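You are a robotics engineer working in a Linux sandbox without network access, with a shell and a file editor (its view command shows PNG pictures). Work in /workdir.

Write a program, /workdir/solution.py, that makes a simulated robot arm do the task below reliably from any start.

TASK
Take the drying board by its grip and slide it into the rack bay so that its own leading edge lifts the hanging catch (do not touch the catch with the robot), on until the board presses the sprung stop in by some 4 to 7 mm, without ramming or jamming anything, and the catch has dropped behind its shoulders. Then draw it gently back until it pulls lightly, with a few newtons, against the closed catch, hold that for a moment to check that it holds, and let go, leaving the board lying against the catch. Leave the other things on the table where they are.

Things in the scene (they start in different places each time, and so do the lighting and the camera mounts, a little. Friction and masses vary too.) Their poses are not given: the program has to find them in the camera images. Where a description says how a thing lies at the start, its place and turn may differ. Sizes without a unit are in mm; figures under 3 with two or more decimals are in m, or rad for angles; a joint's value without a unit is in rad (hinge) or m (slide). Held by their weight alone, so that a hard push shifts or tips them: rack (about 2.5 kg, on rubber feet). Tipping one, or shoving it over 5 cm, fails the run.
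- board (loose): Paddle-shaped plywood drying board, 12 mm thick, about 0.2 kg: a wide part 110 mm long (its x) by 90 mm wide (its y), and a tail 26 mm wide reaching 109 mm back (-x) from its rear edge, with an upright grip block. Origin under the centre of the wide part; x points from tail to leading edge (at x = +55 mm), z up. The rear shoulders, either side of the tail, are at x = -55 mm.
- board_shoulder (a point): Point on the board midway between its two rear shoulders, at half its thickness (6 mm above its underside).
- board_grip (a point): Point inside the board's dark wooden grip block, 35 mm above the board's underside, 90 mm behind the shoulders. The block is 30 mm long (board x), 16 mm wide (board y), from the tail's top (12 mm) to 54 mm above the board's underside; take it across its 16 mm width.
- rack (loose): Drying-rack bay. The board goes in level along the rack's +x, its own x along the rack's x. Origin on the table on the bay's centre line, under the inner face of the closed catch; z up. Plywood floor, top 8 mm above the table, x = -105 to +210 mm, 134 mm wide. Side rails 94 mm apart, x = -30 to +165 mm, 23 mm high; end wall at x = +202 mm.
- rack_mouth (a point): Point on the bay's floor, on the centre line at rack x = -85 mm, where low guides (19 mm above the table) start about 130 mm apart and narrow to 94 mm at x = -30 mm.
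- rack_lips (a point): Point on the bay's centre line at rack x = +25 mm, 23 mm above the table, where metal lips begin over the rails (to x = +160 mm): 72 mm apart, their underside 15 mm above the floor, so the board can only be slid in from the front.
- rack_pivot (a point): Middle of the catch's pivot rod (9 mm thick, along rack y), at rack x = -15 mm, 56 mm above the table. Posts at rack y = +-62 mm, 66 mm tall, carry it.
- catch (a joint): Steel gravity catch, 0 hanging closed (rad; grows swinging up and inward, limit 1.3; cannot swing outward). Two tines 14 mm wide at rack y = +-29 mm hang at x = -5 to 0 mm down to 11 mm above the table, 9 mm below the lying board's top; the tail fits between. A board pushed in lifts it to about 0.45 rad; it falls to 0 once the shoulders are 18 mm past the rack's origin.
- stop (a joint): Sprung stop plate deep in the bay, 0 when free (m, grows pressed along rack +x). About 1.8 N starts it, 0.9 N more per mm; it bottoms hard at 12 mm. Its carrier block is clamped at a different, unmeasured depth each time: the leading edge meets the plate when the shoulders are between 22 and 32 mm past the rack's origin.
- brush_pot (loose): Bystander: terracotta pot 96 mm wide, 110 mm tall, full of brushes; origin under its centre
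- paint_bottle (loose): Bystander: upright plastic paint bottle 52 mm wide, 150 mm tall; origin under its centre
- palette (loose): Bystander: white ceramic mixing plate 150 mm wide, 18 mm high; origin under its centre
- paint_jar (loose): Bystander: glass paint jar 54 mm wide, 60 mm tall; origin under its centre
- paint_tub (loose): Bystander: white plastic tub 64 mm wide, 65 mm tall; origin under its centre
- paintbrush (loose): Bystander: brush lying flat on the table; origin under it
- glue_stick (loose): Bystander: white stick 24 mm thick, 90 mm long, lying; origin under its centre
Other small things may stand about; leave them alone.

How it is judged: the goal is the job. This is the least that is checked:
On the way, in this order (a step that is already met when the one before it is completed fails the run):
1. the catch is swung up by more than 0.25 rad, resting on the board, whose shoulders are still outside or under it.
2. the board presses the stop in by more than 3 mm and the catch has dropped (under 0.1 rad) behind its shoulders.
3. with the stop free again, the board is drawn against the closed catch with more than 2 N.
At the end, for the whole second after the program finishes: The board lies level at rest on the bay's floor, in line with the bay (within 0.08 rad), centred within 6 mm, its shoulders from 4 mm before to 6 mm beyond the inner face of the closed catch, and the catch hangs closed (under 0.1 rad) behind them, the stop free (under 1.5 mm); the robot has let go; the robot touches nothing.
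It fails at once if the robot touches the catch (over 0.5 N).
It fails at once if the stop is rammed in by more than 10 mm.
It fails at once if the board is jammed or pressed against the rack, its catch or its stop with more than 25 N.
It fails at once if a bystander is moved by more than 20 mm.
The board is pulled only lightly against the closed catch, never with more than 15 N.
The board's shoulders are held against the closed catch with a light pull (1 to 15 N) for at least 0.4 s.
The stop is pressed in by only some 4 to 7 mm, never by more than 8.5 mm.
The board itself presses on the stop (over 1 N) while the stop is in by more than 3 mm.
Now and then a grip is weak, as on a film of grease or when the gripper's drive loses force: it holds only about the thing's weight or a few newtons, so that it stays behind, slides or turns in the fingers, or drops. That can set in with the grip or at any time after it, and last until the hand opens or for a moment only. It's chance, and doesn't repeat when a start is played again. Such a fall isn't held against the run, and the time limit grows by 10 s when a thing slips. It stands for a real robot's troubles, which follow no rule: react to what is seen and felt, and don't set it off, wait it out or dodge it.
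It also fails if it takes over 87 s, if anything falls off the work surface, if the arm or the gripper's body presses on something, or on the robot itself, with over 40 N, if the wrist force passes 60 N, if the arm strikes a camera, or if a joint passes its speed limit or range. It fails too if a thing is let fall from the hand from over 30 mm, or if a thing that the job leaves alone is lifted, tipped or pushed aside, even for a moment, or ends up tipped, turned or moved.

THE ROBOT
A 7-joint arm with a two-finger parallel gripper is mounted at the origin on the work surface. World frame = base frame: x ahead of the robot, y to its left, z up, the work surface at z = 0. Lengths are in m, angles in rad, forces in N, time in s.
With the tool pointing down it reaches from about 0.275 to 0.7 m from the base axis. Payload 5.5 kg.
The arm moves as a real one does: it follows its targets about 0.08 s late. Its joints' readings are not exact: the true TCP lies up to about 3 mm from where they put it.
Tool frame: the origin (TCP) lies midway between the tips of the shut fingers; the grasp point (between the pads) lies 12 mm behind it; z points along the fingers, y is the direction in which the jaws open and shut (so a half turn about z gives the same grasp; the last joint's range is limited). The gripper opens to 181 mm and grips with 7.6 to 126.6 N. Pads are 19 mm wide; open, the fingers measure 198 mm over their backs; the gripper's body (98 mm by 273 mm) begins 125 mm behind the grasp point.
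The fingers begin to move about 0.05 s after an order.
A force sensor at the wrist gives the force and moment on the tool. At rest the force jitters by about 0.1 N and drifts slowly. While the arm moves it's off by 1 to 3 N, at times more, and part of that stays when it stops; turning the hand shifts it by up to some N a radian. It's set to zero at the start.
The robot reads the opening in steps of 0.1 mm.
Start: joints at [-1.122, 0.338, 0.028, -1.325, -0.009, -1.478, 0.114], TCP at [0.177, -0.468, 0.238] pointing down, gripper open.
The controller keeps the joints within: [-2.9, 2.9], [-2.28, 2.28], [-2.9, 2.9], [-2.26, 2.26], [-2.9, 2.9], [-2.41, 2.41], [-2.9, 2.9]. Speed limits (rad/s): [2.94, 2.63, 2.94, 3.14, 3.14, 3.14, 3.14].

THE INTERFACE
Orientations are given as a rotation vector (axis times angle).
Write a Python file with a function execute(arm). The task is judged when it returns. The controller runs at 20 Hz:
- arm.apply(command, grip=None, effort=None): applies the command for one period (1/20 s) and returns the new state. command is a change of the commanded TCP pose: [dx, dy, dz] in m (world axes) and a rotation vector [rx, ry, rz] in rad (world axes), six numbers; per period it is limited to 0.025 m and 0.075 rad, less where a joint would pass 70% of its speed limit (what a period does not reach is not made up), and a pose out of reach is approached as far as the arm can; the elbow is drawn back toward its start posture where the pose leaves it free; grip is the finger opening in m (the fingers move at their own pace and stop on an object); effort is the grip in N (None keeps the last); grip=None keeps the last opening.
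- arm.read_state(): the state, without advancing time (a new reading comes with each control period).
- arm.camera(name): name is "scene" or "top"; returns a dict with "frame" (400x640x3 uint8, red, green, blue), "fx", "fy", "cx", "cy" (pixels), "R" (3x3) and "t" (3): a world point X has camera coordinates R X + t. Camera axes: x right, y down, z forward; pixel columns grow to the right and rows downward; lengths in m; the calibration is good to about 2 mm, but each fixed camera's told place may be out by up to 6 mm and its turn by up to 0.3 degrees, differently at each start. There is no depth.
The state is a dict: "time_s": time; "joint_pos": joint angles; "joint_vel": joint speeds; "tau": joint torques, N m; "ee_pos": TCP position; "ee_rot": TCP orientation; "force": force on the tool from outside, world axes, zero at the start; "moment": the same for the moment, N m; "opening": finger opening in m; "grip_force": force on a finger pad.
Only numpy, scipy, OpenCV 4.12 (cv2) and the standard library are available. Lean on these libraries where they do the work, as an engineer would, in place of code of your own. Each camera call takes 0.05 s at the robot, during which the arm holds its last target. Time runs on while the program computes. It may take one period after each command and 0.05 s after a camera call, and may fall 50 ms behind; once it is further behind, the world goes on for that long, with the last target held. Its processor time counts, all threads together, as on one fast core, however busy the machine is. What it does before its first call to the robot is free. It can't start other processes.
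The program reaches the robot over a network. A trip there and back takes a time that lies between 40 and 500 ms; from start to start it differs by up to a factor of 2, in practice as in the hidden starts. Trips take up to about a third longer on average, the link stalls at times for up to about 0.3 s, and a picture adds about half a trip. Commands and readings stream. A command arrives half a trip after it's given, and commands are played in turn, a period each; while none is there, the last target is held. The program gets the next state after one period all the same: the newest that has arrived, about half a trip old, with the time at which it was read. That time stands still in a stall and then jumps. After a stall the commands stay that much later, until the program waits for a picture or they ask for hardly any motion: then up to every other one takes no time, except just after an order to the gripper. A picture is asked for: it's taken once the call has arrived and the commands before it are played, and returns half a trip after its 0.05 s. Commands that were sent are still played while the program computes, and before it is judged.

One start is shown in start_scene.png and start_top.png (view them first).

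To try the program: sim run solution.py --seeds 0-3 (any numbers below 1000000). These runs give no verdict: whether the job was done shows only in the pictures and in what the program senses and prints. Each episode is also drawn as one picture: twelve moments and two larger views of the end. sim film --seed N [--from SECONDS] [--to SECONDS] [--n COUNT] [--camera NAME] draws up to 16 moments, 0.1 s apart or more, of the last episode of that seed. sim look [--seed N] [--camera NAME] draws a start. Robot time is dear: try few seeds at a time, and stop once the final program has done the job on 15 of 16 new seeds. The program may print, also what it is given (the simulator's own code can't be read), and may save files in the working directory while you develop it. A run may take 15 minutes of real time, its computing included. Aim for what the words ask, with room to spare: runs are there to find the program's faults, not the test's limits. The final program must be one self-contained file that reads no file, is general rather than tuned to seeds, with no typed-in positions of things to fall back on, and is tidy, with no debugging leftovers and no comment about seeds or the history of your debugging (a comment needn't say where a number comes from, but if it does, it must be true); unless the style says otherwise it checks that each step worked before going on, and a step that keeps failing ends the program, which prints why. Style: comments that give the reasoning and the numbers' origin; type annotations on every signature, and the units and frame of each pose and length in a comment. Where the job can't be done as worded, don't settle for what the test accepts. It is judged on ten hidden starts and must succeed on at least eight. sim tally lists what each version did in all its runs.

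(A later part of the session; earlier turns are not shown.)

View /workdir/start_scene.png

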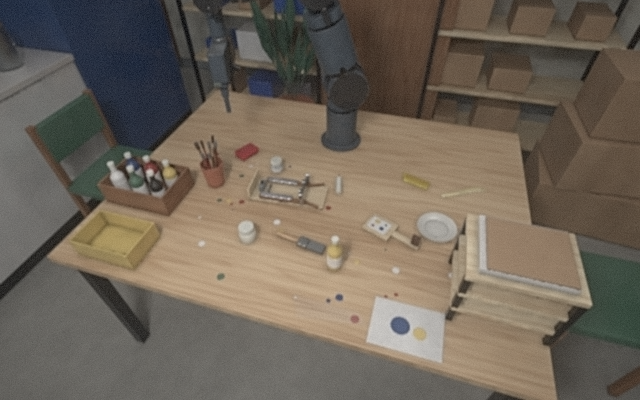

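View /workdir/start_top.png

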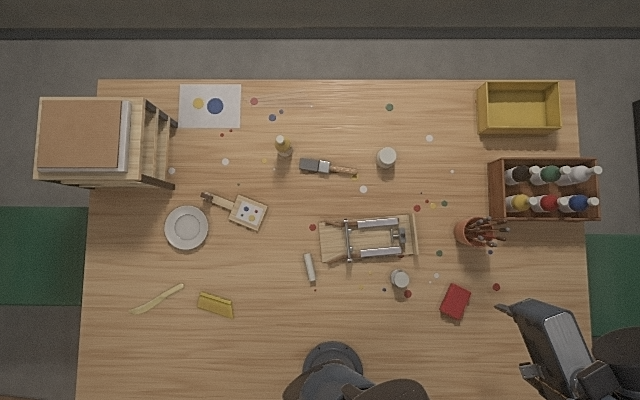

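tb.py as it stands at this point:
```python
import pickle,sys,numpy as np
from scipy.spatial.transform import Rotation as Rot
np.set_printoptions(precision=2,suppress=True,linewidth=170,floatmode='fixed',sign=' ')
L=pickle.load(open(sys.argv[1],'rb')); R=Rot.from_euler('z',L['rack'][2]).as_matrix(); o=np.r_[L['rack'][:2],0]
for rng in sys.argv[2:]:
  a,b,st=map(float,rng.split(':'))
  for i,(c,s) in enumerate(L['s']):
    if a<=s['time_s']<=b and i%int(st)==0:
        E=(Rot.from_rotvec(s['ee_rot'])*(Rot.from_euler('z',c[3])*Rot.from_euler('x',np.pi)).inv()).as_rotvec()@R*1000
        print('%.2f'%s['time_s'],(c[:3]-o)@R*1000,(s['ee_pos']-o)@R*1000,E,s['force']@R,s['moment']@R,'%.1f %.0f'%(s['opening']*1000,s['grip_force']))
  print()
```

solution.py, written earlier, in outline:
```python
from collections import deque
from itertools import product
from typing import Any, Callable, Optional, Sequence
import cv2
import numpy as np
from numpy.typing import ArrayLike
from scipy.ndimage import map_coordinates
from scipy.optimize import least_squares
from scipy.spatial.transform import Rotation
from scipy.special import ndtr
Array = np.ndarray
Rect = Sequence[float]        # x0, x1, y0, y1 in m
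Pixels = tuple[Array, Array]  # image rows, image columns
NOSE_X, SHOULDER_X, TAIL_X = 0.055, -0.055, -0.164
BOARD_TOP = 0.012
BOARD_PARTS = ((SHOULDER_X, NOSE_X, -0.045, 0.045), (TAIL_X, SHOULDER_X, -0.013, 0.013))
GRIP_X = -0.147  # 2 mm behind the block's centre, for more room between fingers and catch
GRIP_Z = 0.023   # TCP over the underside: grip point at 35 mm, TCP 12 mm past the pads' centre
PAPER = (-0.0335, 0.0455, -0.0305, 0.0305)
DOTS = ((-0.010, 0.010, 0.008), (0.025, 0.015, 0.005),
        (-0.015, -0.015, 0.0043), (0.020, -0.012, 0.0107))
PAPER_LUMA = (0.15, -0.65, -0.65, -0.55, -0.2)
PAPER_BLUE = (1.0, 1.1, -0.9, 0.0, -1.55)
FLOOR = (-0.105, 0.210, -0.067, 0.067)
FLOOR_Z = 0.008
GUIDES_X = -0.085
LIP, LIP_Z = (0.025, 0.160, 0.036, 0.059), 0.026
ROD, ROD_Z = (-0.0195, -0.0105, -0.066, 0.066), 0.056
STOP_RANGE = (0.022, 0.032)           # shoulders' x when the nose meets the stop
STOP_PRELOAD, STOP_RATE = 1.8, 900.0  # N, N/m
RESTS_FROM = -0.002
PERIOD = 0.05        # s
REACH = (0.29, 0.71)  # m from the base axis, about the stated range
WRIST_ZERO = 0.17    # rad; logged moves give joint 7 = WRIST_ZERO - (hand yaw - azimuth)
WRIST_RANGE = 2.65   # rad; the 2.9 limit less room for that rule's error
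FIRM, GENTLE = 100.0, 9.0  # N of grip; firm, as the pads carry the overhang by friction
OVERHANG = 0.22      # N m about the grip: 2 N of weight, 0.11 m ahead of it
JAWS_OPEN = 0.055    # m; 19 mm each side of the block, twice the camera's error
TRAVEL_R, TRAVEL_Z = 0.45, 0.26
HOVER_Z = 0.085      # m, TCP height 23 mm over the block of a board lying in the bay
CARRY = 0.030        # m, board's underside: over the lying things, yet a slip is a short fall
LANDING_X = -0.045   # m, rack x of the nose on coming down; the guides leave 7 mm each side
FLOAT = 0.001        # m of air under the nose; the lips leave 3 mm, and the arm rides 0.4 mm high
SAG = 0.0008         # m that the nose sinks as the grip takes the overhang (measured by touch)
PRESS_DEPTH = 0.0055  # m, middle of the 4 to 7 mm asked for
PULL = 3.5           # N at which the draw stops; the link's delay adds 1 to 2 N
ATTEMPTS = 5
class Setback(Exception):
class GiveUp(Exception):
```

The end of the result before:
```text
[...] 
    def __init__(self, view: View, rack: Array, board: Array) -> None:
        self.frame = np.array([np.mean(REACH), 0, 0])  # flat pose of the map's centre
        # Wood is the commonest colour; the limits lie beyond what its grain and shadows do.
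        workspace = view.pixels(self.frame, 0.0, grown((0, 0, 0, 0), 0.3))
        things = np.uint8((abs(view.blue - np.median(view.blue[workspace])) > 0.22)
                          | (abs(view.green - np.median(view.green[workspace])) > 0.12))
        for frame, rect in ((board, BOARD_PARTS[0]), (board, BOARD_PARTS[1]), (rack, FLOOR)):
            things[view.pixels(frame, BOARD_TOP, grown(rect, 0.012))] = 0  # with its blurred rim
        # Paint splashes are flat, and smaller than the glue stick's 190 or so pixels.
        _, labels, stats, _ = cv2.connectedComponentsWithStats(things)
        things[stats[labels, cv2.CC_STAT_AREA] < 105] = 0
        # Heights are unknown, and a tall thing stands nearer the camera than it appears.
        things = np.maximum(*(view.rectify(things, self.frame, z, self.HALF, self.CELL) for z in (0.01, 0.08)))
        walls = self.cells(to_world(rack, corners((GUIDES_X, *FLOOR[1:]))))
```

```bash
cd /workdir; sim run solution.py --seeds 200-207 | grep -v drawn
```

```text
seed 200: ran (41.96 s, 0.47 s of it while the program computed)
  peaks (forces smoothed over 0.04 s; joint_speed as a share of its limit): {'wrist_N': 6.3, 'joint_speed': 0.23}
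  printed:
    stop pressed 4.9 mm by travel, 4.9 mm by force; felt at 21.7 mm, seen at 25.5 mm
    catch held 4.3 N with the shoulders at -0.5 mm
    done: shoulders seen 0.8 mm from the catch, 1.5 mm off centre, turned -0.009 rad
seed 201: ran (41.47 s, 0.42 s of it while the program computed)
  peaks (forces smoothed over 0.04 s; joint_speed as a share of its limit): {'wrist_N': 8.08, 'joint_speed': 0.25}
  printed:
    stop pressed 5.0 mm by travel, 4.9 mm by force; felt at 30.8 mm, seen at 32.0 mm
    catch held 5.5 N with the shoulders at -0.4 mm
    done: shoulders seen -0.2 mm from the catch, 0.8 mm off centre, turned -0.007 rad
seed 202: ran (42.2 s, 0.39 s of it while the program computed)
  peaks (forces smoothed over 0.04 s; joint_speed as a share of its limit): {'wrist_N': 6.58, 'joint_speed': 0.33}
  printed:
    stop pressed 5.3 mm by travel, 4.9 mm by force; felt at 21.4 mm, seen at 20.8 mm
    catch held 5.2 N with the shoulders at -2.0 mm
    done: shoulders seen -0.2 mm from the catch, 0.5 mm off centre, turned 0.003 rad
seed 203: stopped at 107.01 s: out of time (107.01 s, 0.83 s of it while the program computed)
  peaks (forces smoothed over 0.04 s; joint_speed as a share of its limit): {'wrist_N': 18.39, 'joint_speed': 0.37}
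  printed:
    setback at 22.5 s: the board hangs nose down
    setback at 43.7 s: the board hangs nose down
    setback at 64.3 s: the board hangs nose down
    setback at 84.8 s: the board hangs nose down
    setback at 105.5 s: the board hangs nose down
seed 204: ran (42.14 s, 0.38 s of it while the program computed)
  peaks (forces smoothed over 0.04 s; joint_speed as a share of its limit): {'wrist_N': 6.86, 'joint_speed': 0.29}
  printed:
    stop pressed 5.6 mm by travel, 5.7 mm by force; felt at 31.3 mm, seen at 29.8 mm
    catch held 5.1 N with the shoulders at -1.5 mm
    done: shoulders seen 0.3 mm from the catch, 0.2 mm off centre, turned -0.004 rad
seed 205: ran (43.34 s, 0.42 s of it while the program computed)
  peaks (forces smoothed over 0.04 s; joint_speed as a share of its limit): {'wrist_N': 6.63, 'joint_speed': 0.32}
  printed:
    stop pressed 5.2 mm by travel, 5.4 mm by force; felt at 25.9 mm, seen at 26.0 mm
    catch held 5.4 N with the shoulders at -0.0 mm
    done: shoulders seen 0.3 mm from the catch, 0.3 mm off centre, turned -0.001 rad
seed 206: ran (43.38 s, 0.43 s of it while the program computed)
  peaks (forces smoothed over 0.04 s; joint_speed as a share of its limit): {'wrist_N': 6.78, 'joint_speed': 0.32}
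  printed:
    stop pressed 5.3 mm by travel, 5.4 mm by force; felt at 28.7 mm, seen at 27.5 mm
    catch held 5.7 N with the shoulders at -1.0 mm
    done: shoulders seen -0.5 mm from the catch, 1.4 mm off centre, turned -0.002 rad
seed 207: ran (41.13 s, 0.46 s of it while the program computed)
  peaks (forces smoothed over 0.04 s; joint_speed as a share of its limit): {'wrist_N': 7.06, 'joint_speed': 0.42}
  printed:
    stop pressed 5.3 mm by travel, 5.6 mm by force; felt at 28.1 mm, seen at 29.8 mm
    catch held 5.3 N with the shoulders at -0.5 mm
    done: shoulders seen -0.1 mm from the catch, 1.3 mm off centre, turned -0.004 rad
8 run
```

```bash
cd /workdir; (cat solution.py wrap.py; echo "ATTEMPTS=1") > dev.py; sim run dev.py --seeds 203; f=$(ls -t logs/r*.pkl|head -1); python3 pl.py $f 0 40 a.png; python3 - $f <<'E'
import pickle,sys
L=pickle.load(open(sys.argv[1],'rb')); i=[i for n,i in L['mark'] if n=='find_floor'][0]; t=L['s'][i][1]['time_s']
import os; os.system('python3 tb.py %s %f:%f:1'%(sys.argv[1],t+.8,t+3.2))
E
```

View /workdir/a.png

```text
seed 203: ran (29.96 s, 0.38 s of it while the program computed)
  peaks (forces smoothed over 0.04 s; joint_speed as a share of its limit): {'wrist_N': 18.43, 'joint_speed': 0.37}
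  printed:
    setback at 22.4 s: the board hangs nose down
    giving up: the board was not latched in 1 attempts
    logs/r46600751.pkl trip 0.20 floor-table 8.8 hold [-0.1297  0.0046 -0.0287]
    __init__@0.0 fetch@0.4 line_up@14.9 slide@16.9 find_floor@21.5 let_go@22.4 survey@26.9
seed 203 drawn, picture: /workdir/pics/film_44_203.png
1 run
22.33 [-229.64    4.59   39.45] [-229.70    5.56   47.21] [ 3.06  0.22  1.33] [-0.53  0.74  2.58] [ 0.15 -0.20  0.10] 15.4 100
22.38 [-229.64    4.59   38.71] [-229.44    5.51   46.03] [ 2.52 -0.49  1.56] [-0.29  1.57  7.76] [ 0.12 -0.67  0.11] 15.4 100
22.43 [-229.64    4.59   38.71] [-229.15    5.57   44.64] [ 2.16 -1.18  1.51] [-0.35  1.61 13.76] [-0.05 -1.18  0.11] 15.4 100
22.48 [-229.64    4.59   38.71] [-229.03    6.04   43.70] [ 2.87 -1.46  1.88] [-0.53  2.91 15.72] [ 0.32 -1.26  0.29] 15.4 100
22.53 [-229.64    4.59   38.71] [-229.03    6.21   42.83] [ 3.16 -1.42  1.93] [-0.64  1.54 16.51] [ 0.02 -1.36  0.21] 15.4 100
22.58 [-229.64    4.59   38.71] [-229.10    6.22   41.95] [ 3.21 -1.26  1.97] [-1.47  3.59 16.15] [ 0.26 -1.21  0.15] 15.4 100
22.62 [-229.64    4.59   38.71] [-229.17    6.23   41.22] [ 3.28 -1.13  2.10] [-0.33  2.59 15.31] [ 0.44 -1.39  0.36] 15.4 100
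22.68 [-229.64    4.59   38.71] [-229.27    6.20   40.41] [ 3.22 -0.95  2.20] [-0.78  3.52 17.75] [ 0.53 -1.43  0.36] 15.6 100
22.73 [-229.64    4.59   38.71] [-229.15    6.08   40.09] [ 2.88 -1.26  2.16] [-0.56  3.25 15.38] [ 0.40 -1.25  0.29] 15.6 100
22.78 [-229.65    4.59   38.71] [-229.06    6.04   39.98] [ 2.72 -1.50  2.27] [-0.76  2.78 16.19] [ 0.38 -1.29  0.30] 15.6 100
22.83 [-229.65    4.59   38.71] [-229.06    6.08   39.94] [ 2.70 -1.52  2.22] [-0.87  3.03 16.53] [ 0.36 -1.31  0.31] 15.6 100
22.88 [-229.66    4.59   38.71] [-229.05    6.09   39.89] [ 2.64 -1.58  2.23] [-0.95  2.72 16.63] [ 0.37 -1.31  0.30] 15.6 100
22.93 [-229.68    4.59   38.71] [-229.03    6.07   39.82] [ 2.53 -1.66  2.28] [-1.01  3.00 16.87] [ 0.39 -1.34  0.30] 15.6 100
22.98 [-229.69    4.59   38.71] [-229.01    6.06   39.75] [ 2.43 -1.73  2.31] [-1.06  3.31 17.38] [ 0.41 -1.37  0.31] 15.6 100
23.03 [-229.70    4.59   38.71] [-229.00    6.04   39.69] [ 2.33 -1.81  2.36] [-0.96  3.31 17.58] [ 0.43 -1.39  0.33] 15.6 100
23.07 [-229.71    4.59   38.71] [-228.98    6.05   39.64] [ 2.28 -1.87  2.38] [-0.95  3.23 17.79] [ 0.43 -1.42  0.33] 15.6 100
23.12 [-229.71    4.59   38.71] [-228.99    6.04   39.56] [ 2.23 -1.85  2.45] [-0.83  3.68 15.62] [ 0.58 -1.26  0.36] 15.6 100
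23.18 [-229.71    4.59   38.71] [-229.00    6.02   39.47] [ 2.13 -1.90  2.50] [-0.80  3.97 15.79] [ 0.63 -1.30  0.38] 15.6 100
23.23 [-229.71    4.59   38.78] [-228.99    6.03   39.42] [ 2.07 -1.97  2.54] [-0.99  4.13 16.39] [ 0.64 -1.32  0.38] 15.6 100
23.27 [-229.71    4.59   39.39] [-228.99    6.01   39.37] [ 1.99 -2.04  2.58] [-0.85  3.94 16.70] [ 0.66 -1.35  0.38] 15.6 100
23.33 [-229.71    4.59   40.86] [-228.98    6.02   39.31] [ 1.92 -2.10  2.62] [-0.93  4.04 16.95] [ 0.68 -1.37  0.41] 15.6 100
23.38 [-229.71    4.59   43.19] [-228.98    6.01   39.25] [ 1.84 -2.15  2.66] [-0.94  3.92 17.32] [ 0.69 -1.38  0.39] 15.6 100
23.43 [-229.71    4.59   46.06] [-228.96    6.01   39.21] [ 1.78 -2.22  2.69] [-0.78  4.30 17.79] [ 0.70 -1.40  0.40] 15.6 100
23.48 [-229.71    4.59   48.93] [-228.93    6.00   39.15] [ 1.67 -2.29  2.70] [-0.99  4.57 17.88] [ 0.71 -1.44  0.42] 15.6 100
23.53 [-229.71    4.59   51.27] [-228.91    6.01   39.13] [ 1.63 -2.37  2.67] [-0.83  4.13 17.90] [ 0.66 -1.46  0.40] 15.6 100
23.58 [-229.71    4.59   52.74] [-228.89    6.06   39.12] [ 1.64 -2.47  2.53] [-1.08  3.60 18.20] [ 0.57 -1.42  0.38] 15.6 100
23.63 [-229.71    4.59   53.34] [-228.81    6.07   39.18] [ 1.60 -2.71  2.41] [-1.39  4.81 16.55] [ 0.73 -1.32  0.38] 15.6 100
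23.68 [-229.71    4.59   53.42] [-228.26    4.79   39.82] [-0.83 -3.78  2.83] [  0.27   4.59  10.80] [ 0.97 -1.10  0.41] 15.4 100
23.73 [-229.82    4.66   53.42] [-227.58    2.23   41.12] [-5.49 -4.91  1.48] [ 0.10  1.29  3.09] [ 0.41 -0.37  0.17] 15.4 100
23.78 [-230.73    5.23   53.42] [-227.11   -0.25   42.86] [-9.67 -5.53  0.25] [ 0.21 -1.66 -3.48] [-0.15  0.26 -0.03] 15.6 100
23.83 [-232.99    6.64   53.42] [-227.19   -1.11   45.33] [-11.01  -5.24  -0.19] [-0.18 -1.49 -3.31] [-0.14  0.19 -0.02] 15.6 100
23.88 [-236.69    8.95   53.42] [-227.79    0.08   48.16] [-8.58 -4.07 -0.17] [-0.20 -1.04 -2.62] [-0.04  0.23 -0.00] 15.6 100
23.93 [-241.44   11.92   53.42] [-228.34    1.97   50.51] [-4.81 -3.04  0.23] [ 0.03 -0.19 -1.76] [ 0.08  0.23  0.02] 15.6 100
23.98 [-246.53   15.10   53.42] [-228.82    3.21   51.91] [-2.32 -2.09  0.23] [-0.49  0.07 -2.23] [ 0.07  0.23  0.01] 15.6 100
24.03 [-251.62   18.28   53.42] [-229.10    3.66   52.51] [-1.64 -1.79 -0.13] [-0.27 -0.68 -2.67] [ 0.02  0.18  0.02] 15.6 100
24.05 [-256.71   21.46   53.42] [-229.24    3.78   52.63] [-1.62 -1.78 -0.35] [-0.15 -0.54 -2.92] [-0.03  0.19  0.00] 15.6 100
24.05 [-261.80   24.65   53.42] [-229.24    3.78   52.63] [-1.62 -1.78 -0.35] [-0.15 -0.54 -2.92] [-0.03  0.19  0.00] 15.6 100
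24.05 [-266.89   27.83   53.42] [-229.24    3.78   52.63] [-1.62 -1.78 -0.35] [-0.15 -0.54 -2.92] [-0.03  0.19  0.00] 15.6 100
24.05 [-271.98   31.01   53.42] [-229.24    3.78   52.63] [-1.62 -1.78 -0.35] [-0.15 -0.54 -2.92] [-0.03  0.19  0.00] 15.6 100
24.28 [-277.06   34.19   53.42] [-243.99   17.20   56.92] [ 6.12  1.43 -5.64] [-0.19 -0.60 -1.52] [ 0.04  0.18  0.01] 15.6 100
24.32 [-282.15   37.37   53.42] [-248.98   19.84   56.35] [ 5.27  1.37 -4.33] [-0.33 -0.24 -1.46] [ 0.05  0.22  0.00] 15.6 100
24.38 [-287.24   40.55   53.42] [-254.77   22.45   55.31] [ 3.28  0.85 -2.81] [-0.83 -0.70 -2.62] [ 0.04  0.25 -0.00] 15.6 100
24.38 [-292.33   43.73   53.42] [-254.77   22.45   55.31] [ 3.28  0.85 -2.81] [-0.83 -0.70 -2.62] [ 0.04  0.25 -0.00] 15.6 100
24.48 [-297.42   46.91   53.42] [-265.44   27.48   53.64] [-0.21 -0.64 -0.91] [-0.47 -0.84 -2.71] [-0.00  0.24  0.01] 15.6 100
24.53 [-302.25   49.93   53.42] [-271.43   30.91   53.36] [-0.79 -1.08 -0.47] [-0.14 -0.54 -2.53] [-0.00  0.22  0.00] 15.6 100
24.57 [-306.09   52.33   53.42] [-275.72   33.54   53.40] [-0.73 -1.18 -0.29] [-0.15 -0.26 -2.74] [ 0.02  0.22  0.01] 15.6 100
24.63 [-308.51   53.84   53.42] [-281.74   37.34   53.59] [-0.38 -1.12 -0.18] [-0.32 -0.41 -2.77] [ 0.01  0.22  0.01] 15.6 100
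24.68 [-309.55   54.49   53.42] [-286.92   40.61   53.78] [-0.04 -1.00 -0.06] [-0.53 -0.01 -2.46] [ 0.03  0.22  0.01] 15.6 100
24.73 [-309.71   54.59   53.42] [-292.06   43.83   53.91] [ 0.16 -0.90  0.00] [-0.12  0.19 -2.22] [ 0.02  0.21 -0.00] 15.6 100
```

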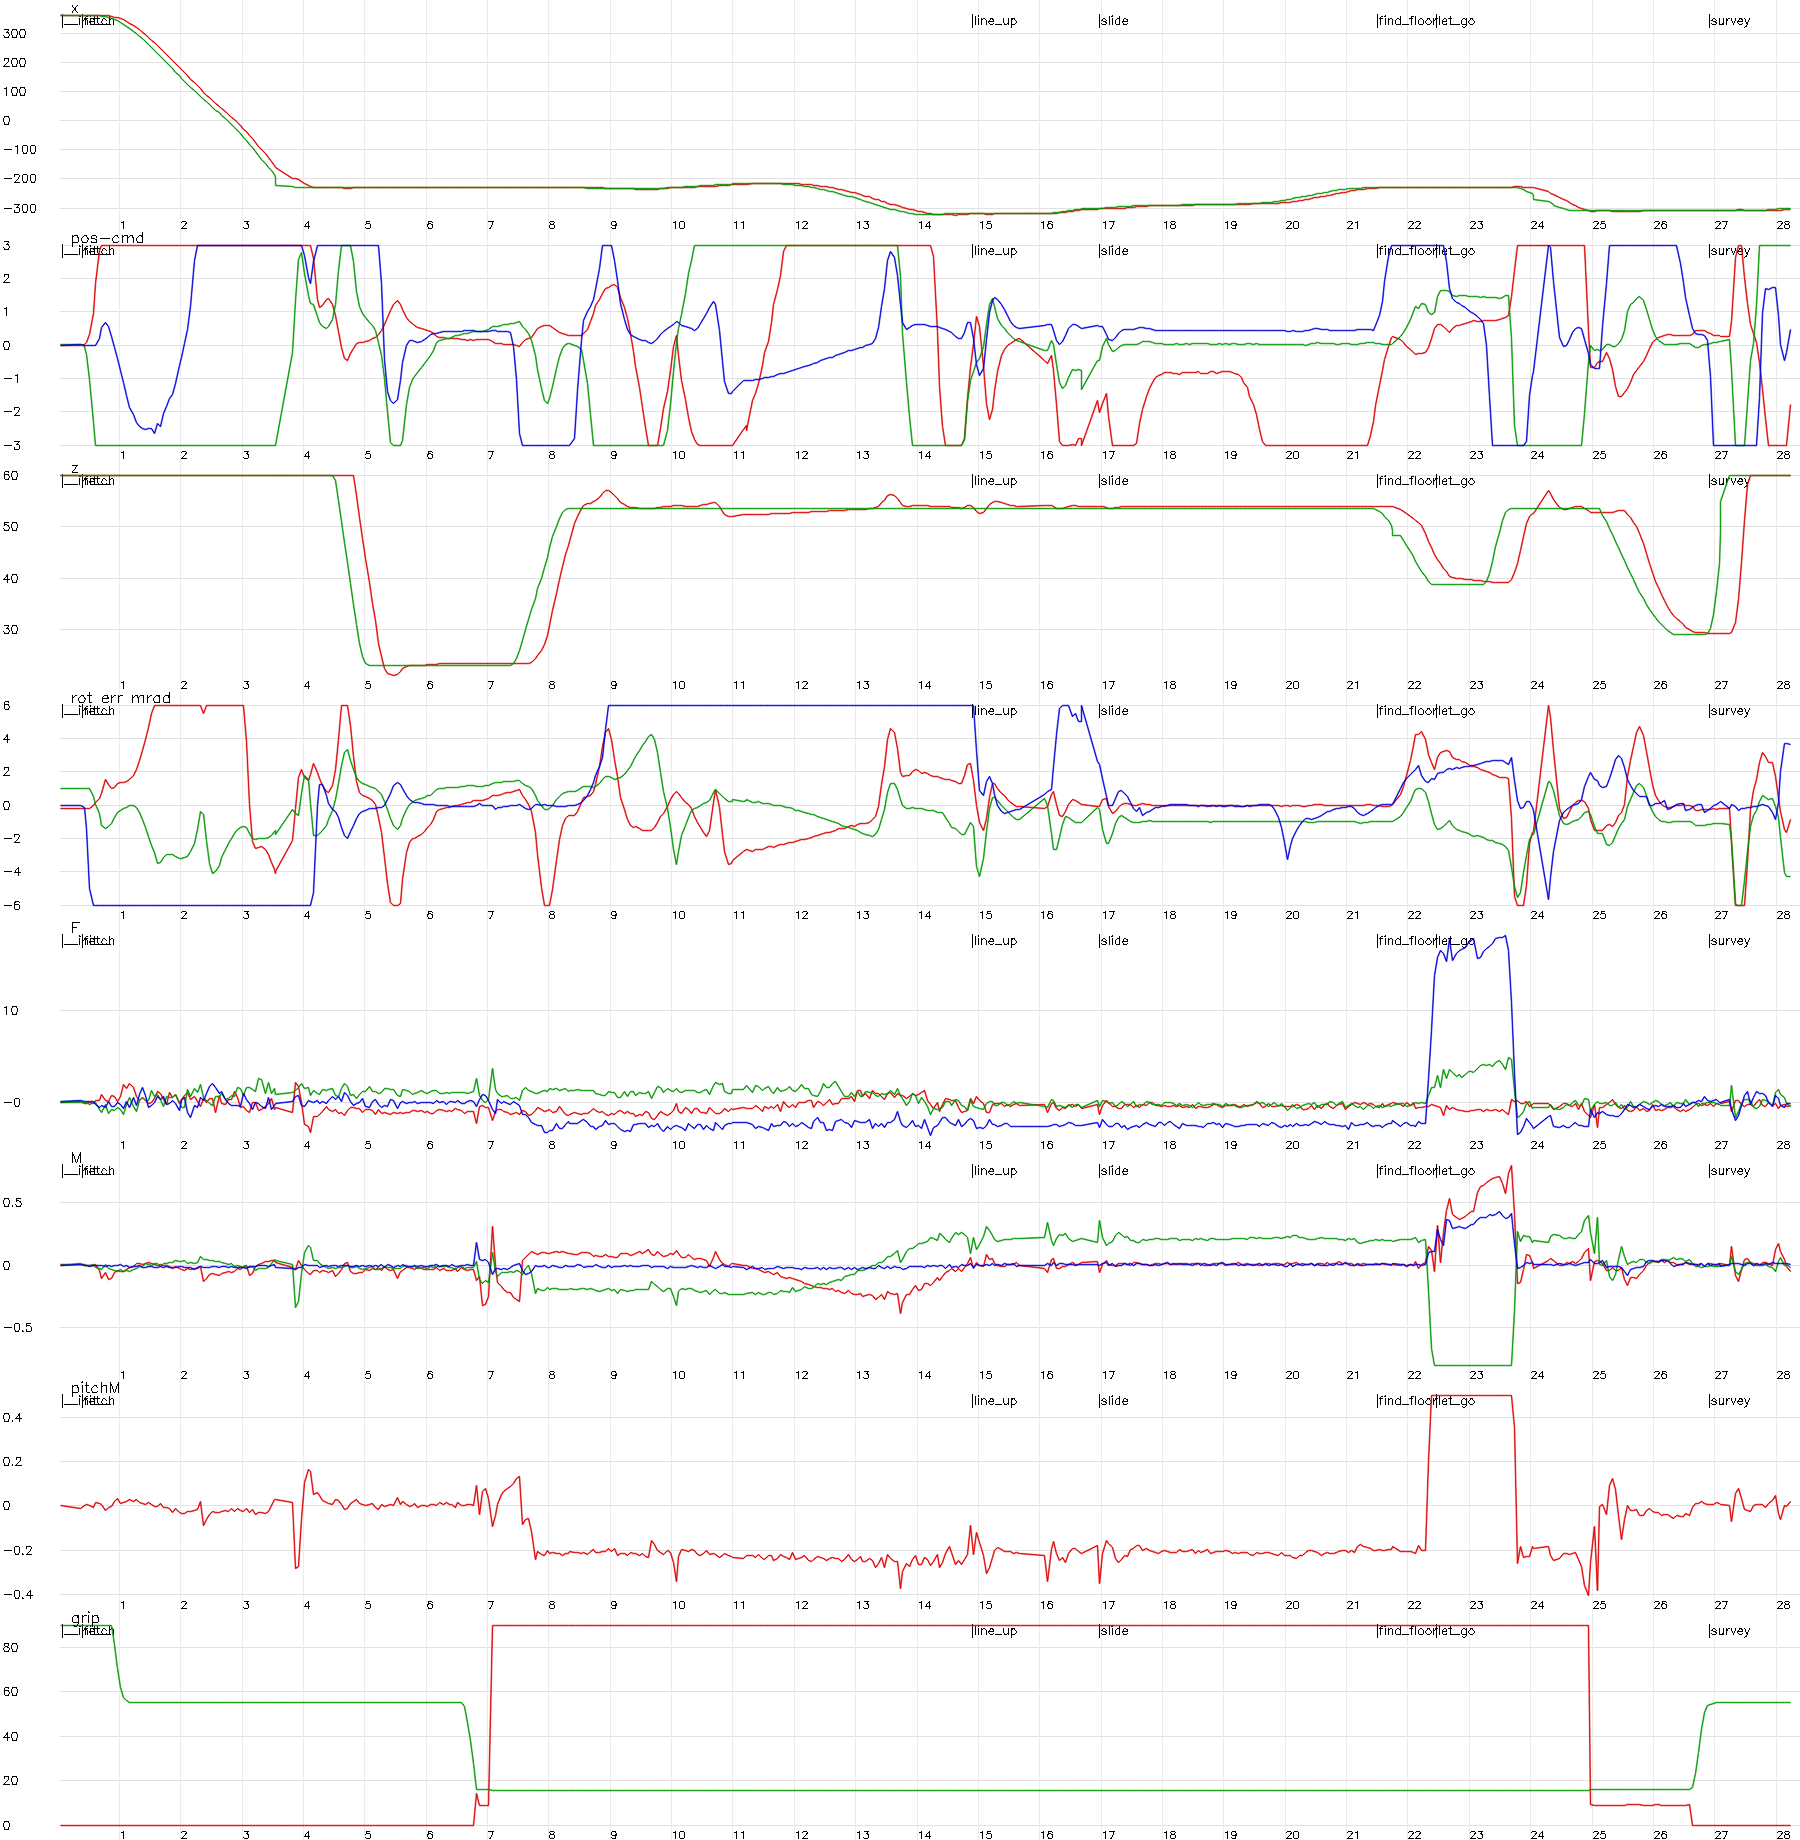

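```bash
cd /workdir; cat > t12.py <<'E'
from solution import *
import pickle
L=pickle.load(open('logs/r46600751.pkl','rb')); r=L['rack']; ims=[]
for k in (0,1,2):
    c=L['pic'][k][1]; v=View(c); im=v.rectify(c['frame'],r,.02,.36,.0005)[470:970,:1200][...,::-1].copy()
    if k==0: cl=Clutter(v,r,find_board(v,r)); print(cl.clearance(np.array([compose(r,[x-.055,0,0]) for x in np.arange(-.117,.01,.01)])))
    for rc in BOARD_PARTS: cv2.polylines(im,[((corners(rc)+[-.1,0]+.36)/.0005-[0,470]).astype('i4')],True,(255,0,0),1)
    ims.append(im)
cv2.imwrite('a.png',np.vstack(ims))
E
python3 t12.py; sim tally | tail -8
```

View /workdir/a.png

```text
[0.00066395 0.         0.         0.         0.         0.
 0.         0.         0.         0.         0.         0.
 0.        ]
version 10, dev_drop.py: 1 runs, on seeds 11; peak wrist force 7 N, highest fall 19 mm, largest shift of a thing to be left alone 0 mm
version 11, dev_rod.py: 1 runs, on seeds 12; peak wrist force 7 N, highest fall 0 mm, largest shift of a thing to be left alone 0 mm
version 12, dev_droop.py: 1 runs, on seeds 13; peak wrist force 7 N, highest fall 0 mm, largest shift of a thing to be left alone 0 mm
version 13, dev_stop.py: 1 runs, on seeds 14; peak wrist force 7 N, highest fall 0 mm, largest shift of a thing to be left alone 0 mm
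version 14, solution.py: 6 runs, on seeds 100-105; peak wrist force 9 N, highest fall 0 mm, largest shift of a thing to be left alone 0 mm
version 15, dev.py: 1 runs, on seeds 13; peak wrist force 7 N, highest fall 0 mm, largest shift of a thing to be left alone 0 mm
version 16, solution.py as it stands: 8 runs, on seeds 200-207; peak wrist force 18 N, highest fall 0 mm, largest shift of a thing to be left alone 35 mm
version 17, dev.py: 1 runs, on seeds 203; peak wrist force 18 N, highest fall 0 mm, largest shift of a thing to be left alone 8 mm
```

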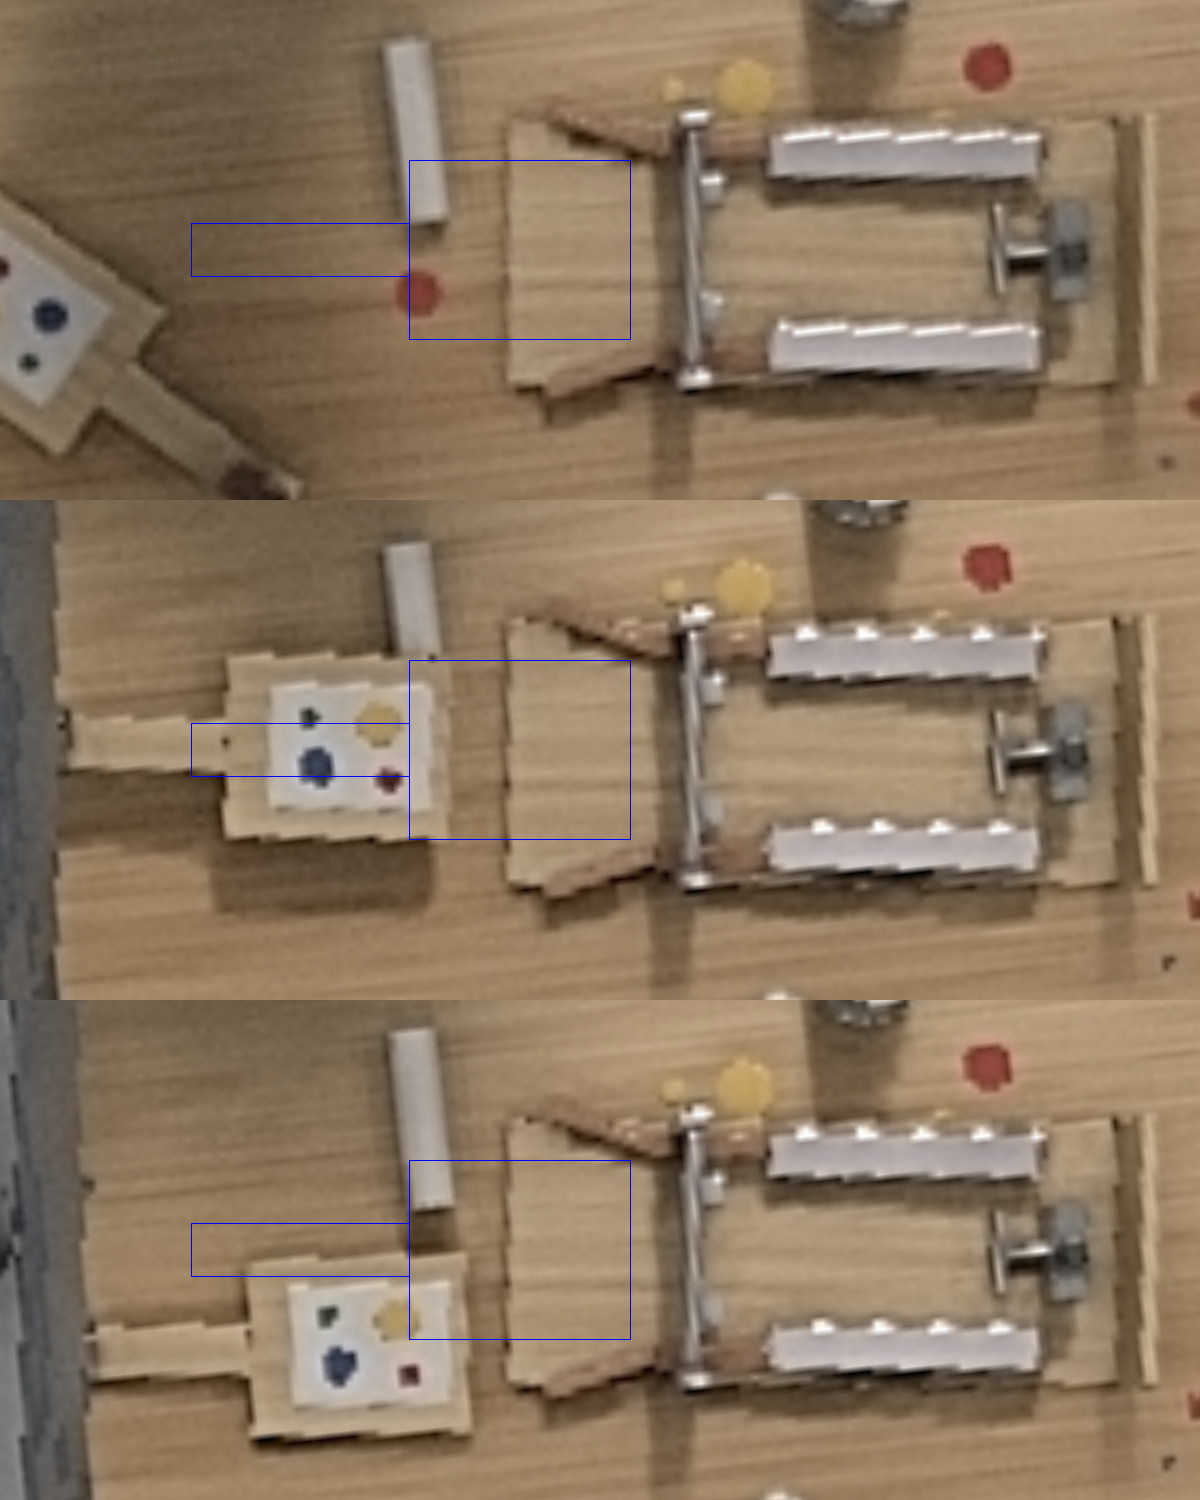

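```bash
cd /workdir; mkdir -p looks; time (for s in $(seq 300 399); do p=$(sim look --seed $s --camera top | awk '{print $2}'); mv $p looks/$s.png; done); python3 -c "
import cv2;print(cv2.imread('looks/300.png').shape)"; ls looks | wc -l
```

```text
(400, 640, 3)
100

real	12m28.855s
user	0m10.651s
sys	0m4.931s
```

```bash
cd /workdir; cat > t13.py <<'E'
from solution import *
import pickle,glob
np.set_printoptions(precision=3,suppress=True,linewidth=160)
c=pickle.load(open('data/g00.pkl','rb'))['top'][0]; out=[]; bad=0
for f in sorted(glob.glob('looks/*.png')):
    c['frame']=cv2.imread(f)[...,::-1].copy(); v=View(c); r=find_rack(v); b=None if r is None else find_board(v,r)
    if b is None: print(f,'not found',r); continue
    cl=Clutter(v,r,b); st=compose(r,[-.172,0,0])
    try: path=plan_carry(b,st,cl,-1.2)
    except GiveUp as e: print(f,e); continue
    off=path[0,2]-b[2]; B=np.array([compose(np.r_[p[:2],p[2]-off],[-GRIP_X,0,0]) for p in path]); pc=cl.clearance(B)
    lane=np.array([[x,y] for x in np.arange(-.34,-.12,.005) for y in np.arange(-.045,.046,.005)])
    d=map_coordinates(cl.distance,cl.cells(to_world(r,lane)).T[::-1],order=1).min()
    rr=np.hypot(*path[-1,:2])
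    if pc.min()<.015 or rr>.72: print(f,'path clearance',pc[[0,8,16,24,32]],'r',round(rr,3))
    out.append((d,f,v.rectify(c['frame'],r,.012,.36,.001)[240:480,:420][...,::-1].copy()))
out.sort(key=lambda o:o[0]); print([round(o[0]*1e3) for o in out[:30]])
ims=[]
for d,f,im in out[:16]:
    for y in (-45,-13,13,45): cv2.line(im,(0,120+y),(330,120+y),(255,0,0),1)
    cv2.line(im,(205,60),(205,180),(0,0,255)); cv2.putText(im,f,(5,15),0,.5,(0,0,0)); ims.append(im)
cv2.imwrite('a.png',np.vstack([np.hstack(ims[i:i+4]) for i in range(0,16,4)]))
E
python3 t13.py
```

View /workdir/a.png

```text
looks/303.png path clearance [0.043 0.057 0.092 0.07  0.   ] r 0.483
looks/307.png path clearance [0.056 0.031 0.042 0.062 0.005] r 0.403
looks/318.png path clearance [0.055 0.099 0.065 0.04  0.029] r 0.772
looks/320.png path clearance [0.031 0.04  0.    0.    0.   ] r 0.705
looks/321.png path clearance [0.076 0.046 0.05  0.085 0.   ] r 0.448
looks/323.png path clearance [0.07  0.062 0.078 0.059 0.014] r 0.47
looks/327.png path clearance [0.042 0.046 0.068 0.078 0.011] r 0.503
looks/331.png path clearance [0.03  0.032 0.019 0.    0.   ] r 0.668
looks/335.png path clearance [0.079 0.099 0.081 0.059 0.   ] r 0.485
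looks/336.png path clearance [0.092 0.006 0.057 0.    0.   ] r 0.819
looks/337.png path clearance [0.059 0.034 0.03  0.034 0.004] r 0.712
looks/339.png path clearance [0.08  0.105 0.099 0.065 0.007] r 0.432
looks/340.png path clearance [0.03  0.035 0.036 0.083 0.032] r 0.792
looks/346.png path clearance [0.088 0.1   0.073 0.05  0.029] r 0.723
looks/352.png path clearance [0.046 0.042 0.053 0.045 0.005] r 0.431
looks/356.png path clearance [0.035 0.036 0.051 0.055 0.016] r 0.743
looks/359.png path clearance [0.036 0.054 0.056 0.052 0.   ] r 0.489
looks/363.png path clearance [0.021 0.041 0.035 0.032 0.029] r 0.759
looks/365.png path clearance [0.013 0.04  0.055 0.092 0.028] r 0.623
looks/368.png path clearance [0.092 0.105 0.06  0.086 0.029] r 0.736
looks/377.png path clearance [0.043 0.091 0.104 0.059 0.013] r 0.686
looks/380.png path clearance [0.089 0.097 0.072 0.053 0.   ] r 0.479
looks/382.png path clearance [0.068 0.084 0.068 0.042 0.012] r 0.467
looks/385.png path clearance [0.036 0.059 0.105 0.045 0.   ] r 0.494
looks/391.png path clearance [0.033 0.05  0.045 0.032 0.   ] r 0.442
looks/394.png path clearance [0.053 0.069 0.05  0.077 0.002] r 0.448
[0, 0, 0, 0, 0, 0, 0, 0, 0, 0, 0, 0, 0, 0, 0, 0, 0, 8, 9, 11, 13, 13, 14, 15, 16, 18, 20, 23, 23, 24]
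```

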